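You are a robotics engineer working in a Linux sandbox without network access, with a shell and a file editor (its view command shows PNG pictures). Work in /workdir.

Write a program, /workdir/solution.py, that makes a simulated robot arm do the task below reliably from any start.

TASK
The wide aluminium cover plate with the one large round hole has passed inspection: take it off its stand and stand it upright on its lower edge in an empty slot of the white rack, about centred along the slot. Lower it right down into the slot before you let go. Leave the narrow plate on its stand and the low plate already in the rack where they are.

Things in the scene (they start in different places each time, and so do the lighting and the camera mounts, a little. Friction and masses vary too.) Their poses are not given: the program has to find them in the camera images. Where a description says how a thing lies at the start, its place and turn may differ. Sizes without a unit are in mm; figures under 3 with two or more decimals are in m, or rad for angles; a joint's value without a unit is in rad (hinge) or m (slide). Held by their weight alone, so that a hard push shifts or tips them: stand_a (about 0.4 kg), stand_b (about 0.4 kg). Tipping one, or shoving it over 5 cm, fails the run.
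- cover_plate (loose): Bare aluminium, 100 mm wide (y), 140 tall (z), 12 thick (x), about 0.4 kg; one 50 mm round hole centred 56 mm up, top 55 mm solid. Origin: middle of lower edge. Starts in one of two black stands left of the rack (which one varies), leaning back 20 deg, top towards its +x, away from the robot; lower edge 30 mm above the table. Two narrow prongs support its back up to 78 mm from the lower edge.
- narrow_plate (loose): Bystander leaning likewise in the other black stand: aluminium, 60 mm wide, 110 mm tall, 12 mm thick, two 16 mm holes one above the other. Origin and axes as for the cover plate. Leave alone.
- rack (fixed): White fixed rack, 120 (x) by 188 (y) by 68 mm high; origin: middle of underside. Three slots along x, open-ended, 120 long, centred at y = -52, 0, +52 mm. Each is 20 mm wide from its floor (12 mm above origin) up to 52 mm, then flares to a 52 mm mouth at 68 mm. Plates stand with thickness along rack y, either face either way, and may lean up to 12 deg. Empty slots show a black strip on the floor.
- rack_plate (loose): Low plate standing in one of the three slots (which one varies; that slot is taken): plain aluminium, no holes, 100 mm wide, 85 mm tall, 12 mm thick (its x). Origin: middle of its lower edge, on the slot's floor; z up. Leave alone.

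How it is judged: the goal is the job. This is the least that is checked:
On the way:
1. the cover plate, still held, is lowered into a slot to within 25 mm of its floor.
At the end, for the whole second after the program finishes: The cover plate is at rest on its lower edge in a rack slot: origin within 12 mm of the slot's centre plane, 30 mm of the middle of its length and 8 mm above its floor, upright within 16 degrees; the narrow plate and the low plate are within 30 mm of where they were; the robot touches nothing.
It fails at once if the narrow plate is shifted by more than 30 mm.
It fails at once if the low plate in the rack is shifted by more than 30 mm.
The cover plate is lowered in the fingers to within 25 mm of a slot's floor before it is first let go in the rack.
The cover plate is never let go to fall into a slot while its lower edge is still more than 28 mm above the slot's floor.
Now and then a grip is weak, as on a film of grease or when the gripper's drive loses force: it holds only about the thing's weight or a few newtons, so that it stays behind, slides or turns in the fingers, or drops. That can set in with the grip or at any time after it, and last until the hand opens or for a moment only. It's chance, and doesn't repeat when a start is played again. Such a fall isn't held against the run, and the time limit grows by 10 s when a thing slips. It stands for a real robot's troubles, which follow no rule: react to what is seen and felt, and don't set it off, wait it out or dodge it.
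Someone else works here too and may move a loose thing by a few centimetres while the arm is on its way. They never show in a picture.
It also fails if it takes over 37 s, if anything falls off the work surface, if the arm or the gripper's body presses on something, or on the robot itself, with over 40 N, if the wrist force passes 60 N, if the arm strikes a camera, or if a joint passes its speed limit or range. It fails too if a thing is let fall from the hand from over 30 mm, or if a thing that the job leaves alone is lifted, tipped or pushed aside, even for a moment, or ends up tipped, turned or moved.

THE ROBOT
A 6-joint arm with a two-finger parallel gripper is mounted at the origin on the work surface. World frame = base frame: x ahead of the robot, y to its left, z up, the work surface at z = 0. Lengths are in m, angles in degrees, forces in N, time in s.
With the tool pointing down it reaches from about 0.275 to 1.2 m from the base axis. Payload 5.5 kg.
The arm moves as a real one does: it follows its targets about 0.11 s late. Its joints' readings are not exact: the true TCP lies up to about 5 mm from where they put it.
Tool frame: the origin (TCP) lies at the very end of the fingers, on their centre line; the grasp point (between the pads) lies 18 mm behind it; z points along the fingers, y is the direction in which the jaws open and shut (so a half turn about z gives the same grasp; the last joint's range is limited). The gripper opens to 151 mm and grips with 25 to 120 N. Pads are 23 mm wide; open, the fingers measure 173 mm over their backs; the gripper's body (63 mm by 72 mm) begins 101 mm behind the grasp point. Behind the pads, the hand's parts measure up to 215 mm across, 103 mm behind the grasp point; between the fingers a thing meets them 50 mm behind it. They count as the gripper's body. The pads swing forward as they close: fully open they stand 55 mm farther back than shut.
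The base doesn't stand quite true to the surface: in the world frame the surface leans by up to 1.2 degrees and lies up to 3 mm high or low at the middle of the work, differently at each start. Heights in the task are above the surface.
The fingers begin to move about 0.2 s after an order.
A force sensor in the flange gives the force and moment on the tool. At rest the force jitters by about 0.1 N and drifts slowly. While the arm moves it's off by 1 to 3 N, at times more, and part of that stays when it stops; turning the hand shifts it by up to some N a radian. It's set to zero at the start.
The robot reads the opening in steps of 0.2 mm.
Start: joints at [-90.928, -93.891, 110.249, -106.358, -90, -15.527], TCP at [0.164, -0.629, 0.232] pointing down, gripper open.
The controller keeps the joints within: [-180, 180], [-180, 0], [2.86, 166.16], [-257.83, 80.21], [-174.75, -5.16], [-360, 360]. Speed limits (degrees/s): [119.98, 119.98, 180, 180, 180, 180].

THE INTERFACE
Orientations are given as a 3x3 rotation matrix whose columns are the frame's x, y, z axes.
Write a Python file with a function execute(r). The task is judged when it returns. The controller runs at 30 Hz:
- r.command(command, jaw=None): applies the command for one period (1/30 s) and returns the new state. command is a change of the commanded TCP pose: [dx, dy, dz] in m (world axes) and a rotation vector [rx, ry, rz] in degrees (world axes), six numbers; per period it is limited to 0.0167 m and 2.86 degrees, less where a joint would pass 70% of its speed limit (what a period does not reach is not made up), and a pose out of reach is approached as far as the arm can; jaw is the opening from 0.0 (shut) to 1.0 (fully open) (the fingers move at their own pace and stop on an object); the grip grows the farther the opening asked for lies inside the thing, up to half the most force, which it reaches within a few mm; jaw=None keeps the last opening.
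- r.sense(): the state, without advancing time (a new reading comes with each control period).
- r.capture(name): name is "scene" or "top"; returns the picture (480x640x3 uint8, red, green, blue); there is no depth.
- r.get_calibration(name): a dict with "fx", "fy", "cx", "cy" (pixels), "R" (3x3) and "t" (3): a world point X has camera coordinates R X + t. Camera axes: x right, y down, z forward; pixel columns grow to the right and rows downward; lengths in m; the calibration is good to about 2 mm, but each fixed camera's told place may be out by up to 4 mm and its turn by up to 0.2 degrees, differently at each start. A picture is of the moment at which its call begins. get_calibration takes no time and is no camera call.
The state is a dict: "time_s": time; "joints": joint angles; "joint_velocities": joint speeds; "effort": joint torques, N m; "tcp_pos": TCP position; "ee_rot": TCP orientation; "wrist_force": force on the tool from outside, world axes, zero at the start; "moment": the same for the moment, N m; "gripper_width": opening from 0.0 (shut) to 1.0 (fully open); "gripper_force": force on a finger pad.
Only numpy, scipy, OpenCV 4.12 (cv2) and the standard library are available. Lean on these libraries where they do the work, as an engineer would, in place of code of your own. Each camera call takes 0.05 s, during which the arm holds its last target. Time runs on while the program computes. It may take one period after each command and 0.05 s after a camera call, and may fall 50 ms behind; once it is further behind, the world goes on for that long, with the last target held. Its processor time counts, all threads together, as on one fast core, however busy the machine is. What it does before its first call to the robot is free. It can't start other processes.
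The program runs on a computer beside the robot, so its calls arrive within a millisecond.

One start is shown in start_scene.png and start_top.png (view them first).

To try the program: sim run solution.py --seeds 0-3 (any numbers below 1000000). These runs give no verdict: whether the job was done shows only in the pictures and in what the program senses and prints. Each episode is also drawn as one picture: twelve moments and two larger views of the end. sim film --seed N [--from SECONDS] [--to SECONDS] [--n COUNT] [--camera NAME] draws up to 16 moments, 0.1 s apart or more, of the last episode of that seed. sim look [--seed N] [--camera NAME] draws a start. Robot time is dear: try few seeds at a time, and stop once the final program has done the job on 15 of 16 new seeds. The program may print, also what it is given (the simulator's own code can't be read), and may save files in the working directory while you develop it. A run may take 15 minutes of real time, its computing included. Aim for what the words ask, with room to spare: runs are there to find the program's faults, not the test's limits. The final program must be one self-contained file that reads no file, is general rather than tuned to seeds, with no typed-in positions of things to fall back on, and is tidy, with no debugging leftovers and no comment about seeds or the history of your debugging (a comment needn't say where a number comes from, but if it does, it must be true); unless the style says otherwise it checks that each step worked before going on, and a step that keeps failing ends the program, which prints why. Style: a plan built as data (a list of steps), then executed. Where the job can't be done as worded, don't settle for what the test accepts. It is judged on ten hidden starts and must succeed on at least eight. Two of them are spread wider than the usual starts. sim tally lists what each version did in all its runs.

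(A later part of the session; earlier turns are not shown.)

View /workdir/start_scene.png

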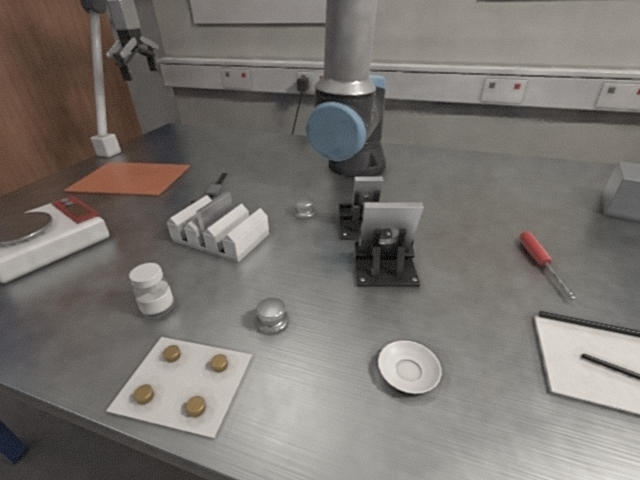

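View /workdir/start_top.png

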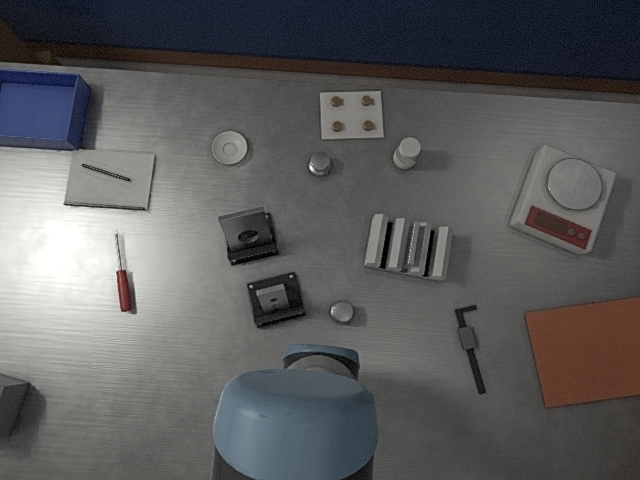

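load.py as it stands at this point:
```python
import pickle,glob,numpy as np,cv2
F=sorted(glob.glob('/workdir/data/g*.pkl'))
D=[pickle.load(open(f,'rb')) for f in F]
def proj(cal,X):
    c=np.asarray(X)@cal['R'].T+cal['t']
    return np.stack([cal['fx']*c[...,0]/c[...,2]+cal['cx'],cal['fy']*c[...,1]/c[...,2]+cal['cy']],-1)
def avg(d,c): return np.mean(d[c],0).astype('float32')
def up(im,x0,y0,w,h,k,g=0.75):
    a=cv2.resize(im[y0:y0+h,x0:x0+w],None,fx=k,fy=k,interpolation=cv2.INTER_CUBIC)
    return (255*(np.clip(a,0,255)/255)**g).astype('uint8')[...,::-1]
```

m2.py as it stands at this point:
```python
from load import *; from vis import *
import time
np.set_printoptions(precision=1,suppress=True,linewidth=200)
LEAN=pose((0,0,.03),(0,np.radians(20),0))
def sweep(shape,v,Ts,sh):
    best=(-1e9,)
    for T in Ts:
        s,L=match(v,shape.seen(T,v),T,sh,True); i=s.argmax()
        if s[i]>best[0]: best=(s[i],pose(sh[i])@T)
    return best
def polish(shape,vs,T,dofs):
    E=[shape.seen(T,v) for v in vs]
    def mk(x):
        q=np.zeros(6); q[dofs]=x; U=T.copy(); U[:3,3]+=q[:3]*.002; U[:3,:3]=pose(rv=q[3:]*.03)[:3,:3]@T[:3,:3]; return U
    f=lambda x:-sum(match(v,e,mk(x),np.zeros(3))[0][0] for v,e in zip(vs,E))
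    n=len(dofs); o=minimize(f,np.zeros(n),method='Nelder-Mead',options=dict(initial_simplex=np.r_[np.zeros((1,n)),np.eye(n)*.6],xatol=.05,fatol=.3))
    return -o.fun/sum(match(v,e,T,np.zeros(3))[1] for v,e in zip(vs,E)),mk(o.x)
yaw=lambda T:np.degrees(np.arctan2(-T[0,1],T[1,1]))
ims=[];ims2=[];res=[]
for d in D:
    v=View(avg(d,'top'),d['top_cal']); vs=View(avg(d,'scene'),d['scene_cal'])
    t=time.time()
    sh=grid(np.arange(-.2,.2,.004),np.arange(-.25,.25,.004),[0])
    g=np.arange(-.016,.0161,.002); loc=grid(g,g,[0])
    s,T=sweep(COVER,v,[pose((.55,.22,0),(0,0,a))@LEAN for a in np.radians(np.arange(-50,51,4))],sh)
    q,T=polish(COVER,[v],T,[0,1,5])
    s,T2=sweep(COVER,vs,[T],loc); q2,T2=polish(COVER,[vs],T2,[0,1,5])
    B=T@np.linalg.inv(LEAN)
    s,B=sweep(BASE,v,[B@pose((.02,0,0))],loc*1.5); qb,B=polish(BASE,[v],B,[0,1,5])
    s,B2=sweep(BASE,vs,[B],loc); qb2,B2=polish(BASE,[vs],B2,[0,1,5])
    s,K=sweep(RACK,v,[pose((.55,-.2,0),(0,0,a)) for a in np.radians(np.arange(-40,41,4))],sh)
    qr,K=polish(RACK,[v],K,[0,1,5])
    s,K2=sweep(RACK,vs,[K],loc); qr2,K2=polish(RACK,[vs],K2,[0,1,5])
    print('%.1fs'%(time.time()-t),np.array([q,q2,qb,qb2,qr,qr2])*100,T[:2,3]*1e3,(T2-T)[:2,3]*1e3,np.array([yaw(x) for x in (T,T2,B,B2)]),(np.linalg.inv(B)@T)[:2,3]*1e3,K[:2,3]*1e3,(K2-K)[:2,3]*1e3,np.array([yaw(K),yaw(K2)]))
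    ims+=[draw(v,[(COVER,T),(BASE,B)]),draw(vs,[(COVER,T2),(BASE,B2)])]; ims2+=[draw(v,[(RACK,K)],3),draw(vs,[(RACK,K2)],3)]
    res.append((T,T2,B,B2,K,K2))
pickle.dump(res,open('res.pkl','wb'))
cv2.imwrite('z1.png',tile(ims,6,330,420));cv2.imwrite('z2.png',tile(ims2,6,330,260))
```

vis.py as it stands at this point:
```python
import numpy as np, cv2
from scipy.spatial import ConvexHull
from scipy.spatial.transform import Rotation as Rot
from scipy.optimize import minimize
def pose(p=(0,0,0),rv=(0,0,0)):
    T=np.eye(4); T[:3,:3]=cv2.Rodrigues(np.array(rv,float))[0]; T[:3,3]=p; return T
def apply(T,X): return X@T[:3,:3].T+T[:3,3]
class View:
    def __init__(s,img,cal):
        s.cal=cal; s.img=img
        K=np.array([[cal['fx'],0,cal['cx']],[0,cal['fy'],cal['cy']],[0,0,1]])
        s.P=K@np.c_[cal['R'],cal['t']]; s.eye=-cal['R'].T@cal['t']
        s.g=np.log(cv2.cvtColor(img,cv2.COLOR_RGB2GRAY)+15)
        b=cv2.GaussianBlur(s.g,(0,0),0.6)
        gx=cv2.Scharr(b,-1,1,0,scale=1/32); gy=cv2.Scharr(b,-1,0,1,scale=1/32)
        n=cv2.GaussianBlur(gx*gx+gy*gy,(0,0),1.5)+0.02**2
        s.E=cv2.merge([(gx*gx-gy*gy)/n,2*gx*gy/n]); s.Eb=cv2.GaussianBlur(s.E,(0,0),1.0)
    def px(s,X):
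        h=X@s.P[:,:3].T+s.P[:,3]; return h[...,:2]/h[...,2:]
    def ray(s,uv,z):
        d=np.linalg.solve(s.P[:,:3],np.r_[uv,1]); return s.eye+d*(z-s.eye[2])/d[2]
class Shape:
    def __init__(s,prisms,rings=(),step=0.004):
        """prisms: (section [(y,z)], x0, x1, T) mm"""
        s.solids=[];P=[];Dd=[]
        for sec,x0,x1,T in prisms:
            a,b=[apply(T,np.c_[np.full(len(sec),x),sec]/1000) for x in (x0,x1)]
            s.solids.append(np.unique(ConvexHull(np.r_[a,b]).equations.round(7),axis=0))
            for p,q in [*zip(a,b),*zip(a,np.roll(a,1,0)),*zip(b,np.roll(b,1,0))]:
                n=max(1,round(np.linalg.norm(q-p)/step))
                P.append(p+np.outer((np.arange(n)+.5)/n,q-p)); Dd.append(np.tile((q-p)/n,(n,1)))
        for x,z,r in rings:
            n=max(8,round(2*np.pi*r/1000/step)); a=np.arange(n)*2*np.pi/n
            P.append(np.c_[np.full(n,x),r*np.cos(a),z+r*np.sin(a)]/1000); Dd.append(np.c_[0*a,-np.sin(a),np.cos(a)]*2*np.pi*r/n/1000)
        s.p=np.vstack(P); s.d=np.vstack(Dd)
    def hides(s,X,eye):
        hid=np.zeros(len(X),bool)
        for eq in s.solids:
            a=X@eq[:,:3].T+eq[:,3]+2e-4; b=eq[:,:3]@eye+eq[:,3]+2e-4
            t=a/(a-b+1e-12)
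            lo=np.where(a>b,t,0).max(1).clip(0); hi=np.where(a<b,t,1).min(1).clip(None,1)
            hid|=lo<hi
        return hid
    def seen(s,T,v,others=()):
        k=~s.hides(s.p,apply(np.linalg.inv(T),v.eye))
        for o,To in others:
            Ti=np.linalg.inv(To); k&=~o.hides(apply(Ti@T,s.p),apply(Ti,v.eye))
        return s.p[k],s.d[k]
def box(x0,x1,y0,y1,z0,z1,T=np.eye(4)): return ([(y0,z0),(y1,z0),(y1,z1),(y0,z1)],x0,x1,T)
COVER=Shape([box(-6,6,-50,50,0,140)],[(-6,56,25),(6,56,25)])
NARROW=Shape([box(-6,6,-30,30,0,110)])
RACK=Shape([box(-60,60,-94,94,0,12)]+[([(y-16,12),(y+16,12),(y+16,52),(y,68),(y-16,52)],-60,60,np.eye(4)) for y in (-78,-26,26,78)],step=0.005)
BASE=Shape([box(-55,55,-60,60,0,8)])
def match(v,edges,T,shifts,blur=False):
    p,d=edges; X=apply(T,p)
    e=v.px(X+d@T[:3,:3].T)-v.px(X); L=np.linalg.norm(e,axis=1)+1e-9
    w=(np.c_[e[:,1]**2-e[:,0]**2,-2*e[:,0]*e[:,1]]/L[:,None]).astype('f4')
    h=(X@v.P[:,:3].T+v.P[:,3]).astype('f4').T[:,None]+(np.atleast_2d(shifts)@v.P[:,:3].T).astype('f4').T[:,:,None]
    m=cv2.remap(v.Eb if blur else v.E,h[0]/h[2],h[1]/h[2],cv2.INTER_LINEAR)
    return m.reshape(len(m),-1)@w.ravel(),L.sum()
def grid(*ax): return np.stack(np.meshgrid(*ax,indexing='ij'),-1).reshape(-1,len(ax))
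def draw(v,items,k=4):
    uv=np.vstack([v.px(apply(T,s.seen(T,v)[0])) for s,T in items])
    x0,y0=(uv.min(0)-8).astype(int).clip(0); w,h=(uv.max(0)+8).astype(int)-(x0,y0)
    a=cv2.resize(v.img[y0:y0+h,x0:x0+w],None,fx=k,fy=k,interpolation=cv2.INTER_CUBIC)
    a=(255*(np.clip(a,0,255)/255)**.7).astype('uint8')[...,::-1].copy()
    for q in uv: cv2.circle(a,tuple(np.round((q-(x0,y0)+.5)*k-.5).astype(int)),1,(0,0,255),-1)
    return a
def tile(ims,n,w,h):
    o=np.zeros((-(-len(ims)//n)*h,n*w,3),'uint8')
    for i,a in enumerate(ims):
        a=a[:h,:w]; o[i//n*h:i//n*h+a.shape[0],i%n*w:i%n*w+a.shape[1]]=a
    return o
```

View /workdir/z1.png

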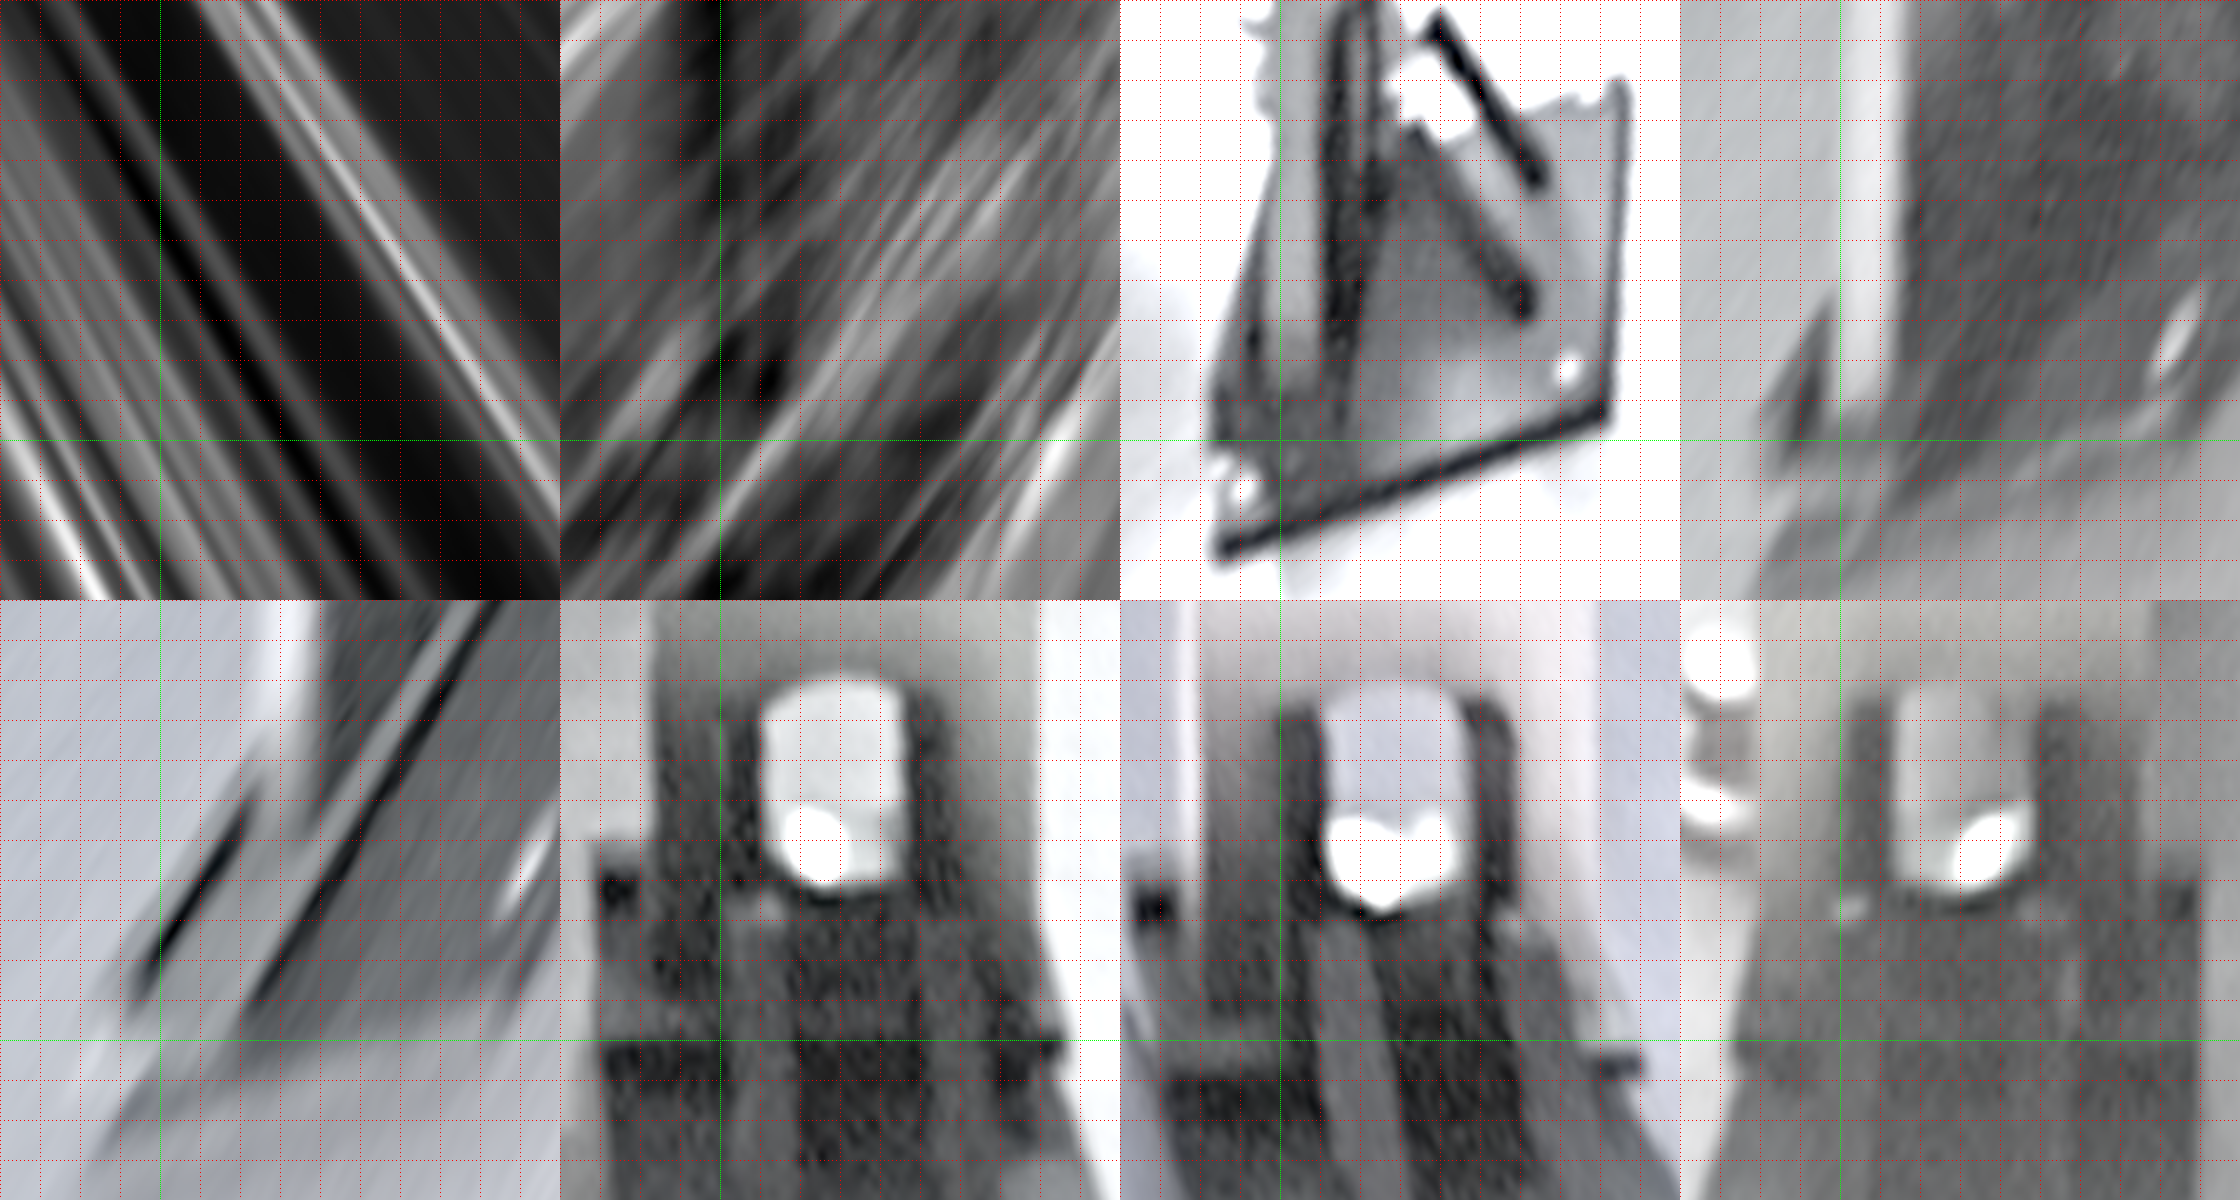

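```bash
cd /workdir; cat > m4.py <<'E'
from load import *; from vis import *
np.set_printoptions(precision=1,suppress=True,linewidth=200)
res=pickle.load(open('res.pkl','rb'))
LEAN=pose((0,0,.03),(0,np.radians(20),0))
data=[]
for i,(d,(T,T2,B,B2,K,K2)) in enumerate(zip(D,res)):
    if i in(6,5): continue
    for c,U,BB in (('top',T,B),('scene',T2,B2)):
        oy=(np.linalg.inv(B)@T)[1,3]
        data.append([View(avg(d,c),d[c+'_cal']),U,U@np.linalg.inv(LEAN)@pose((0,-oy,0))])
def stand(q):
    bx0,bx1,bw,bh,lx0,lx1,lz,lw,sz,p0,p1,pt=q
    return Shape([box(bx0,bx1,-bw,bw,0,bh),box(lx0,lx1,-lw,lw,sz,lz,LEAN),box(lx1,6,-lw,lw,sz,0,LEAN),box(6,pt,p0,p1,sz,78,LEAN),box(6,pt,-p1,-p0,sz,78,LEAN)])
def f(q):
    S=stand(q); t=0
    for v,U,B in data:
        s,L=match(v,S.seen(B,v,[(COVER,U)]),B,np.zeros(3)); t+=s[0]-.5*L
    return t/len(data)
q=np.array([-29,81,60,8,-16,-10,18,60,-6,18,30,12.])
for it in range(3):
    for k in range(len(q)):
        c=[q+np.eye(len(q))[k]*dl for dl in (-3,-2,-1,0,1,2,3)]
        c=[x for x in c if x[5]-x[4]>2 and x[11]>8]
        q=max(c,key=f)
    print(q,f(q))
    S=stand(q)
    for e in data:
        v,U,B=e; g=np.arange(-.002,.0021,.0005); sh=grid(g,g,[0]); s,_=match(v,S.seen(B,v,[(COVER,U)]),B,sh); e[2]=pose(sh[s.argmax()])@B
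print(np.mean([(np.linalg.inv(B)@U)[:3,3] for v,U,B in data],0)*1e3)
cv2.imwrite('z1.png',tile([draw(v,[(S,B)],5) for v,U,B in data[:10]],5,420,420))
E
OMP_NUM_THREADS=1 python m4.py
```

View /workdir/z1.png

```text
[-29.  82.  60.   5. -19. -13.  15.  59.  -9.  18.  28.  13.] 133.9399732934386
[-29.  81.  60.   4. -19. -16.  16.  59. -11.  18.  28.  13.] 168.66052816733432
[-29.  81.  60.   3. -19. -16.  16.  59. -12.  18.  28.  13.] 194.760969648637
[ 0.3  0.2 30. ]
```

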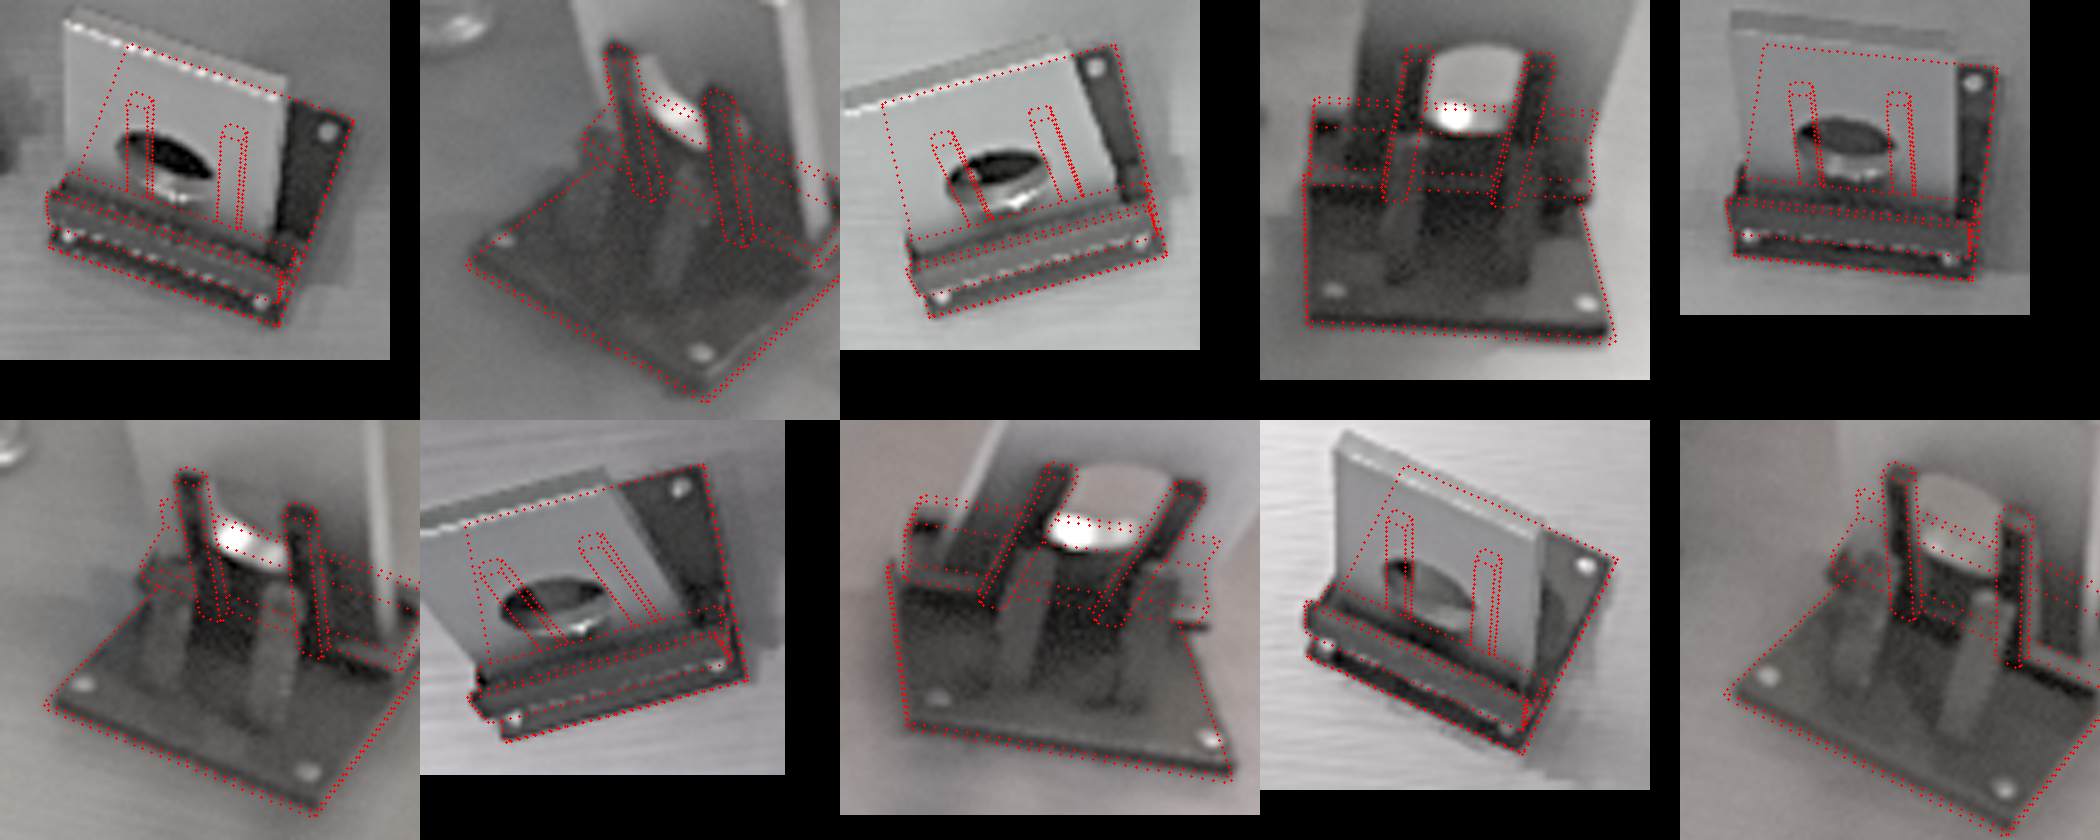

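```bash
cd /workdir; cat > p1_vision.py <<'E'
"""Move the cover plate from its stand into an empty slot of the rack.

Things are found by matching their edges in both camera pictures. The last
millimetres of the grasp and of the insertion are done by feel.
"""
from collections import namedtuple

import cv2
import numpy as np
from scipy.ndimage import maximum_filter
from scipy.optimize import least_squares, minimize
from scipy.spatial import ConvexHull

cv2.setNumThreads(1)

MM = 0.001
DEG = np.pi / 180
UP = np.array([0.0, 0.0, 1.0])


class StepFailed(Exception):
    """A step's check did not pass."""


def require(condition, why):
    if not condition:
        raise StepFailed(why)


# ---------------------------------------------------------------- geometry

def pose(position=(0, 0, 0), rotvec=(0, 0, 0)):
    T = np.eye(4)
    T[:3, :3] = cv2.Rodrigues(np.array(rotvec, float))[0]
    T[:3, 3] = position
    return T


def rotvec_between(A, B):
    """The turn, in world axes, from pose A to pose B."""
    return Rotation.from_matrix(B[:3, :3] @ A[:3, :3].T).as_rotvec()


def apply(T, points):
    return np.asarray(points) @ T[:3, :3].T + T[:3, 3]


def span(half, step):
    return np.linspace(-half, half, 2 * round(half / step) + 1)


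def grid(*axes):
    return np.stack(np.meshgrid(*axes, indexing="ij"), -1).reshape(-1, len(axes))


def prism(section, x0, x1, T=np.eye(4)):
    """The two end faces of a convex (y, z) section drawn out along x; sizes in mm."""
    return [apply(T, np.c_[np.full(len(section), x), section] * MM) for x in (x0, x1)]


def box(x0, x1, y0, y1, z0, z1, T=np.eye(4)):
    return prism([(y0, z0), (y1, z0), (y1, z1), (y0, z1)], x0, x1, T)


def rim(x, z, radius, T=np.eye(4)):
    """The rim of a round hole bored along x; sizes in mm."""
    angle = np.linspace(0, 2 * np.pi, 36, endpoint=False)
    return apply(T, np.c_[np.full(36, x), radius * np.cos(angle), z + radius * np.sin(angle)] * MM)


class Shape:
    """Short pieces of a thing's edges, and the convex solids that can hide them."""

    def __init__(self, prisms, rims=(), step=5 * MM):
        self.corners = np.vstack([np.vstack(ends) for ends in prisms])
        self.centre = (self.corners.min(0) + self.corners.max(0)) / 2
        self.solids = [np.unique(ConvexHull(np.vstack(ends)).equations.round(7), axis=0)
                       for ends in prisms]
        lines = [line for ends in prisms for line in zip(*ends)]
        for loop in [face for ends in prisms for face in ends] + list(rims):
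            lines += zip(loop, np.roll(loop, 1, 0))
        cuts = [np.linspace(a, b, 1 + max(1, round(np.linalg.norm(b - a) / step))) for a, b in lines]
        self.pieces = np.vstack([np.stack([c[:-1], c[1:]], 1) for c in cuts])

    def hides(self, points, eye):
        """Which of the points are behind one of the solids, seen from the eye."""
        hidden = np.zeros(len(points), bool)
        for faces in self.solids:
            at_point = faces[:, :3] @ points.T + faces[:, 3:] + 0.2 * MM
            at_eye = faces[:, :3] @ eye[:, None] + faces[:, 3:] + 0.2 * MM
            crossing = at_point / (at_point - at_eye + 1e-12)
            enter = np.where(at_point > at_eye, crossing, 0).max(0)
            leave = np.where(at_point < at_eye, crossing, 1).min(0)
            hidden |= np.maximum(enter, 0) < np.minimum(leave, 1)
        return hidden

    def visible(self, T, eye, others=()):
        """The edge pieces seen from the eye; others are (shape, pose) in the way."""
        pieces = self.pieces
        for shape, U in [(self, T), *others]:
            back = np.linalg.inv(U)
            pieces = pieces[~shape.hides(apply(back @ T, pieces.mean(1)), apply(back, eye))]
        return pieces


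# ---------------------------------------------------------------- the things

PLATE_WIDTH, PLATE_HEIGHT, PLATE_THICKNESS = 100 * MM, 140 * MM, 12 * MM
SLOTS = (-52 * MM, 0.0, 52 * MM)
SLOT_FLOOR, RACK_HEIGHT = 12 * MM, 68 * MM
SEAT = pose((0, 0, 30 * MM), (0, 20 * DEG, 0))      # a plate's pose on its stand

STAND_PARTS = [box(-29, 81, -60, 60, 0, 6),                 # base
               box(-20, -14, -59, 59, -10, 15, SEAT),       # lip
               box(6, 13, 18, 28, 0, 78, SEAT),             # prongs
               box(6, 13, -28, -18, 0, 78, SEAT)]
STAND = Shape(STAND_PARTS)
COVER = Shape([box(-6, 6, -50, 50, 0, 140)], [rim(-6, 56, 25), rim(6, 56, 25)])
NARROW = Shape([box(-6, 6, -30, 30, 0, 110)])
LOADED_STAND = {
    COVER: Shape(STAND_PARTS + [box(-6, 6, -50, 50, 0, 140, SEAT)],
                 [rim(-6, 56, 25, SEAT), rim(6, 56, 25, SEAT)]),
    NARROW: Shape(STAND_PARTS + [box(-6, 6, -30, 30, 0, 110, SEAT)])}
RACK = Shape([box(-60, 60, -94, 94, 0, 12)] +
             [prism([(y - 16, 12), (y + 16, 12), (y + 16, 52), (y, 68), (y - 16, 52)], -60, 60)
              for y in (-78, -26, 26, 78)], step=6 * MM)


# ---------------------------------------------------------------- vision

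Fit = namedtuple("Fit", "quality pose")
X, Y, Z, TURN_X, TURN_Y, TURN_Z = np.eye(6)
ON_TABLE = (X, Y, TURN_Z)


class Camera:
    """A pinhole camera; the correction is a rigid motion in its own axes."""

    def __init__(self, calibration, correction=np.eye(4)):
        c = self.calibration = calibration
        extrinsic = correction @ np.r_[np.c_[c["R"], c["t"]], [[0, 0, 0, 1]]]
        self.P = np.array([[c["fx"], 0, c["cx"], 0], [0, c["fy"], c["cy"], 0], [0, 0, 1, 0]]) @ extrinsic
        self.eye = np.linalg.inv(extrinsic)[:3, 3]

    def pixels(self, points):
        h = points @ self.P[:, :3].T + self.P[:, 3]
        return h[..., :2] / h[..., 2:]

    def on_level(self, pixels, height):
        rays = np.linalg.solve(self.P[:, :3], np.c_[pixels, np.ones(len(pixels))].T).T
        return self.eye + rays * (height - self.eye[2]) / rays[:, 2:]


class View:
    """A picture as a map of edge directions that hardly depends on the lighting."""

    def __init__(self, camera, picture):
        self.camera = camera
        self.grey = cv2.cvtColor(picture, cv2.COLOR_RGB2GRAY)
        self.shade = np.log(self.grey + 15)
        smooth = cv2.GaussianBlur(self.shade, (0, 0), 0.6)
        gx, gy = (cv2.Scharr(smooth, -1, *order, scale=1 / 32) for order in ((1, 0), (0, 1)))
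        energy = cv2.GaussianBlur(gx * gx + gy * gy, (0, 0), 1.5) + 0.02 ** 2
        # The gradient's angle is doubled, so light-to-dark and dark-to-light count alike.
        self.edges = cv2.merge([(gx * gx - gy * gy) / energy, 2 * gx * gy / energy])
        self.soft_edges = cv2.GaussianBlur(self.edges, (0, 0), 1.2)

    def sample(self, image, points):
        return cv2.remap(image, self.camera.pixels(points).astype(np.float32)[None], None, cv2.INTER_LINEAR)[0]

    def match(self, pieces, shifts=np.zeros((1, 3)), soft=False):
        """Pixels of edge found along the pieces for each shift, and pixels expected."""
        if len(pieces) == 0:
            return np.zeros(len(shifts)), 0.0
        P = self.camera.P
        ends = self.camera.pixels(pieces)
        du, dv = (ends[:, 1] - ends[:, 0]).T
        length = np.hypot(du, dv) + 1e-9
        wanted = np.c_[(dv * dv - du * du) / length, -2 * du * dv / length].astype(np.float32)
        middles = (P[:, :3] @ (pieces[:, 0] + pieces[:, 1]).T / 2 + P[:, 3:]).astype(np.float32)
        h = middles[:, None] + (P[:, :3] @ shifts.T).astype(np.float32)[:, :, None]
        found = cv2.remap(self.soft_edges if soft else self.edges, h[0] / h[2], h[1] / h[2], cv2.INTER_LINEAR)
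        return found.reshape(len(shifts), -1) @ wanted.ravel(), length.sum()


def sweep(shape, views, poses, shifts, others=(), keep=1):
    """Try every pose with every shift; returns the best few, each at its best shift."""
    fits = []
    for T in poses:
        found, expected = zip(*(v.match(apply(T, shape.visible(T, v.camera.eye, others)), shifts, True)
                                for v in views))
        quality = sum(found) / (sum(expected) + 1)
        fits.append(Fit(quality.max(), pose(shifts[quality.argmax()]) @ T))
    return sorted(fits, key=lambda fit: -fit.quality)[:keep]


def polish(shape, views, T, freedoms, others=()):
    """Climb to the best match nearby, moving only along the given freedoms of the shape."""
    seen = [shape.visible(T, v.camera.eye, others) for v in views]
    steps = np.array(freedoms) * np.repeat([1.5 * MM, 1.2 * DEG], 3)
    centred = T @ pose(shape.centre)

    def moved(x):
        return centred @ pose(*np.split(x @ steps, 2)) @ pose(-shape.centre)

    def cost(x):
        U = moved(x)
        found, expected = zip(*(v.match(apply(U, pieces)) for v, pieces in zip(views, seen)))
        return -sum(found)[0] / (sum(expected) + 1)

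    n = len(freedoms)
    best = minimize(cost, np.zeros(n), method="Nelder-Mead", options=dict(
        initial_simplex=np.r_[np.zeros((1, n)), np.eye(n)], xatol=0.1, fatol=0.003, maxfev=50 * n))
    return Fit(-best.fun, moved(best.x))


def best_of(fits):
    return max(fits, key=lambda fit: fit.quality)


def flat_shifts(half, step, frame=np.eye(4)):
    return grid(span(half, step), span(half, step), [0]) @ frame[:3, :3].T


def turns(T, half, step):
    return [T @ pose(rotvec=(0, 0, angle)) for angle in span(half, step)]


def fit_on_table(shape, views, T, half, turn):
    """The best pose of a shape standing within the given distance and turn of T."""
    rough = sweep(shape, views, turns(T, turn, 4 * DEG), flat_shifts(half, 3 * MM, T), keep=2)
    return best_of(polish(shape, views, fit.pose, ON_TABLE) for fit in rough)


def likely_places(view, evidence, size, count):
    """The places in front of the robot where the evidence, averaged over size pixels, peaks."""
    level = cv2.GaussianBlur(evidence, (0, 0), size / 3)
    rows, columns = np.nonzero(level == maximum_filter(level, size))
    order = np.argsort(-level[rows, columns])
    places = view.camera.on_level(np.c_[columns, rows][order], 20 * MM) * (1, 1, 0)
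    ahead = (places[:, 0] > 0.28) & (places[:, 0] < 0.85) & (np.abs(places[:, 1]) < 0.6)
    return places[ahead][:count]


def find_at_places(shape, top, scene, places, half, turn):
    """Look for a shape around each place; gives its (top, scene) fits, best pair first."""
    rough = [sweep(shape, [top], turns(pose(place), turn, 7 * DEG), flat_shifts(half, 6 * MM))[0]
             for place in places]
    pairs = []
    for fit in sorted(rough, key=lambda fit: -fit.quality)[:2]:
        above = fit_on_table(shape, [top], fit.pose, 9 * MM, 8 * DEG)
        pairs.append((above, fit_on_table(shape, [scene], above.pose, 27 * MM, 0)))
    return sorted(pairs, key=lambda pair: -pair[0].quality - pair[1].quality)


def reconcile(cameras, sightings):
    """Correct the cameras and find the table's plane so that both pictures agree.

    Each sighting is a shape and its fit in each camera. The errors are shared out
    by how large each is expected to be. Returns the cameras and the table's frame.
    """
    spread = np.r_[np.tile(np.repeat([2.3 * MM, 0.11 * DEG], 3), 2), 1.7 * MM, 0.5 * DEG, 0.5 * DEG]
    centres = np.array([[apply(fit.pose, shape.centre) for fit in fits] for shape, fits in sightings])
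    seen = [camera.pixels(centres[:, i]) for i, camera in enumerate(cameras)]
    middle = centres[:, 0].mean(0) * (1, 1, 0)

    def unpack(x):
        e = x[:15] * spread
        corrected = [Camera(camera.calibration, pose(*np.split(part, 2)))
                     for camera, part in zip(cameras, np.split(e[:12], 2))]
        return corrected, pose(middle + e[12] * UP, (e[13], e[14], 0)) @ pose(-middle)

    def residuals(x):
        corrected, table = unpack(x)
        points = apply(table, centres[:, 0] + np.c_[x[15:].reshape(-1, 2) * MM, np.zeros(len(centres))])
        misses = [(camera.pixels(points) - uv).ravel() / 0.4 for camera, uv in zip(corrected, seen)]
        return np.concatenate([x[:15], *misses])

    return unpack(least_squares(residuals, np.zeros(15 + 2 * len(centres))).x)


def slot_darkness(top, rack):
    """For each slot, how much darker than the rack's ridges its darkest lengthwise line is."""
    def shade(y, z):
        line = apply(rack, grid(span(35 * MM, 5 * MM), [y], [z]))
        return np.median(top.sample(top.shade, line))

    ridges = np.median([shade(y * MM, RACK_HEIGHT) for y in (-78, -26, 26, 78)])
    return np.array([ridges - min(shade(y + dy, SLOT_FLOOR) for dy in span(12 * MM, MM)) for y in SLOTS])


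def survey_views(top, scene):
    """Find the rack and both loaded stands; corrects the views' cameras on the way."""
    background = np.log(cv2.medianBlur(top.grey.astype(np.uint8), 101) + np.float32(15))
    dark = np.clip(background - top.shade - 0.2, 0, 0.5)
    strips = np.clip(cv2.morphologyEx(top.shade, cv2.MORPH_BLACKHAT, np.ones((1, 13), np.uint8)) - 0.2, 0, 1)
    strips *= cv2.morphologyEx(top.shade, cv2.MORPH_CLOSE, np.ones((1, 13), np.uint8)) > background - 0.3

    rack = find_at_places(RACK, top, scene, likely_places(top, strips, 50, 3), 66 * MM, 49 * DEG)[0]
    places = likely_places(top, dark, 36, 5)
    covers, narrows = (find_at_places(LOADED_STAND[plate], top, scene, places, 54 * MM, 63 * DEG)
                       for plate in (COVER, NARROW))
    apart = [(c, n) for c in covers for n in narrows
             if np.linalg.norm((c[0].pose - n[0].pose)[:3, 3]) > 80 * MM]
    require(apart, "two separate stands were not seen")
    cover, narrow = max(apart, key=lambda both: sum(fit.quality for pair in both for fit in pair))

    sightings = [(RACK, rack), (LOADED_STAND[COVER], cover), (LOADED_STAND[NARROW], narrow)]
    (top.camera, scene.camera), table = reconcile([top.camera, scene.camera], sightings)
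    return table, [fit_on_table(shape, [top, scene], table @ fits[0].pose, 9 * MM, 0) for shape, fits in sightings]
E
sed -i 's/^from scipy.spatial import ConvexHull/&\nfrom scipy.spatial.transform import Rotation/' p1_vision.py
cat > dev.py <<'E'
import numpy as np, cv2
def draw(v,items,k=4,pad=8):
    uv=np.vstack([v.camera.pixels(s.visible(T,v.camera.eye).mean(1)@T[:3,:3].T+T[:3,3]) for s,T in items])
    x0,y0=(uv.min(0)-pad).astype(int).clip(0); w,h=(uv.max(0)+pad).astype(int)-(x0,y0)
    a=cv2.resize(v.grey[y0:y0+h,x0:x0+w],None,fx=k,fy=k,interpolation=cv2.INTER_CUBIC)
    a=cv2.cvtColor((255*(np.clip(a,0,255)/255)**.7).astype('uint8'),cv2.COLOR_GRAY2BGR)
    for q in uv:
        c=tuple(np.round((q-(x0,y0)+.5)*k-.5).astype(int))
        if k>2: cv2.circle(a,c,1,(0,0,255),-1)
        else: cv2.line(a,c,c,(0,0,255))
    return a
def tile(ims,n,w,h):
    o=np.zeros((-(-len(ims)//n)*h,n*w,3),'uint8')
    for i,a in enumerate(ims):
        a=a[:h,:w]; o[i//n*h:i//n*h+a.shape[0],i%n*w:i%n*w+a.shape[1]]=a
    return o
yaw=lambda T:np.degrees(np.arctan2(-T[0,1],T[1,1]))
E
cat > t1.py <<'E'
from load import *; from p1_vision import *; from dev import *
import time
np.set_printoptions(precision=2,suppress=True,linewidth=200)
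ims=[]
for d in D:
    t=time.process_time()
    top,scene=[View(Camera(d[c+'_cal']),np.mean(d[c][:2],0).astype('f4')) for c in ('top','scene')]
    table,(k,c,n)=survey_views(top,scene)
    print('%.2fs'%(time.process_time()-t),np.array([k.quality,c.quality,n.quality]),slot_darkness(top,k.pose),c.pose[:3,3]*1e3,k.pose[:3,3]*1e3,np.array([yaw(c.pose),yaw(k.pose)]),table[:2,2]/DEG)
    it=[(RACK,k.pose),(LOADED_STAND[COVER],c.pose),(LOADED_STAND[NARROW],n.pose)]
    ims+=[draw(top,it,1.5),draw(scene,it,1.5)]
cv2.imwrite('z1.png',tile(ims,4,540,250))
E
OMP_NUM_THREADS=1 python t1.py
```

View /workdir/z1.png

```text
1.24s [1.09 0.78 0.71] [0.79 2.35 2.28] [499.34 142.7    2.81] [ 444.66 -224.17   -1.14] [-20.66 -16.09] [-0.12 -0.6 ]
1.20s [1.04 0.87 0.85] [0.85 2.59 2.61] [432.53 178.82  -1.31] [ 584.66 -167.56   -0.69] [13.12  8.7 ] [0.19 0.19]
1.21s [1.06 1.   0.86] [1.02 2.25 2.31] [506.63 132.22   1.15] [ 482.94 -312.28   -4.91] [-11.4   -5.21] [ 0.01 -0.78]
1.20s [0.81 0.8  0.56] [0.9  2.21 2.23] [406.48 345.94   4.05] [ 584.3  -215.38   -4.12] [8.78 1.32] [ 0.7  -0.61]
1.19s [1.03 1.05 0.82] [2.42 2.4  0.85] [498.99 230.02   0.18] [ 610.75 -147.78   -0.74] [-19.54 -17.14] [-0.22 -0.2 ]
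1.19s [0.98 0.72 0.74] [1.39 2.1  0.54] [500.97  35.96   1.16] [ 555.41 -255.71    0.52] [4.06 7.19] [ 0.03 -0.12]
1.17s [0.92 0.67 0.73] [0.52 1.23 1.22] [442.66 151.4   -0.04] [ 463.28 -206.43    1.11] [-11.61   4.54] [0.16 0.19]
1.18s [0.99 0.89 1.06] [0.69 2.44 2.4 ] [398.   396.64   3.2 ] [ 676.28 -193.84   -1.66] [-4.02 -9.87] [ 0.16 -0.39]
1.15s [0.9  0.79 0.72] [0.56 2.16 2.15] [460.2   72.19  -0.97] [ 446.11 -164.34    0.36] [ 6.97 13.95] [0.05 0.32]
1.16s [1.04 0.86 0.79] [2.32 0.74 2.26] [575.21 235.42  -1.43] [ 482.38 -172.73    1.96] [-24.47  -7.53] [0.18 0.43]
1.15s [1.09 0.77 0.7 ] [2.15 2.27 0.63] [523.53 118.72   0.72] [ 548.04 -312.14   -2.56] [-2.89 -9.3 ] [ 0.08 -0.43]
1.20s [0.96 0.81 0.76] [0.94 1.42 0.68] [441.34  -5.42  -0.16] [ 446.91 -308.32    3.12] [-43.19  16.49] [0.17 0.62]
```

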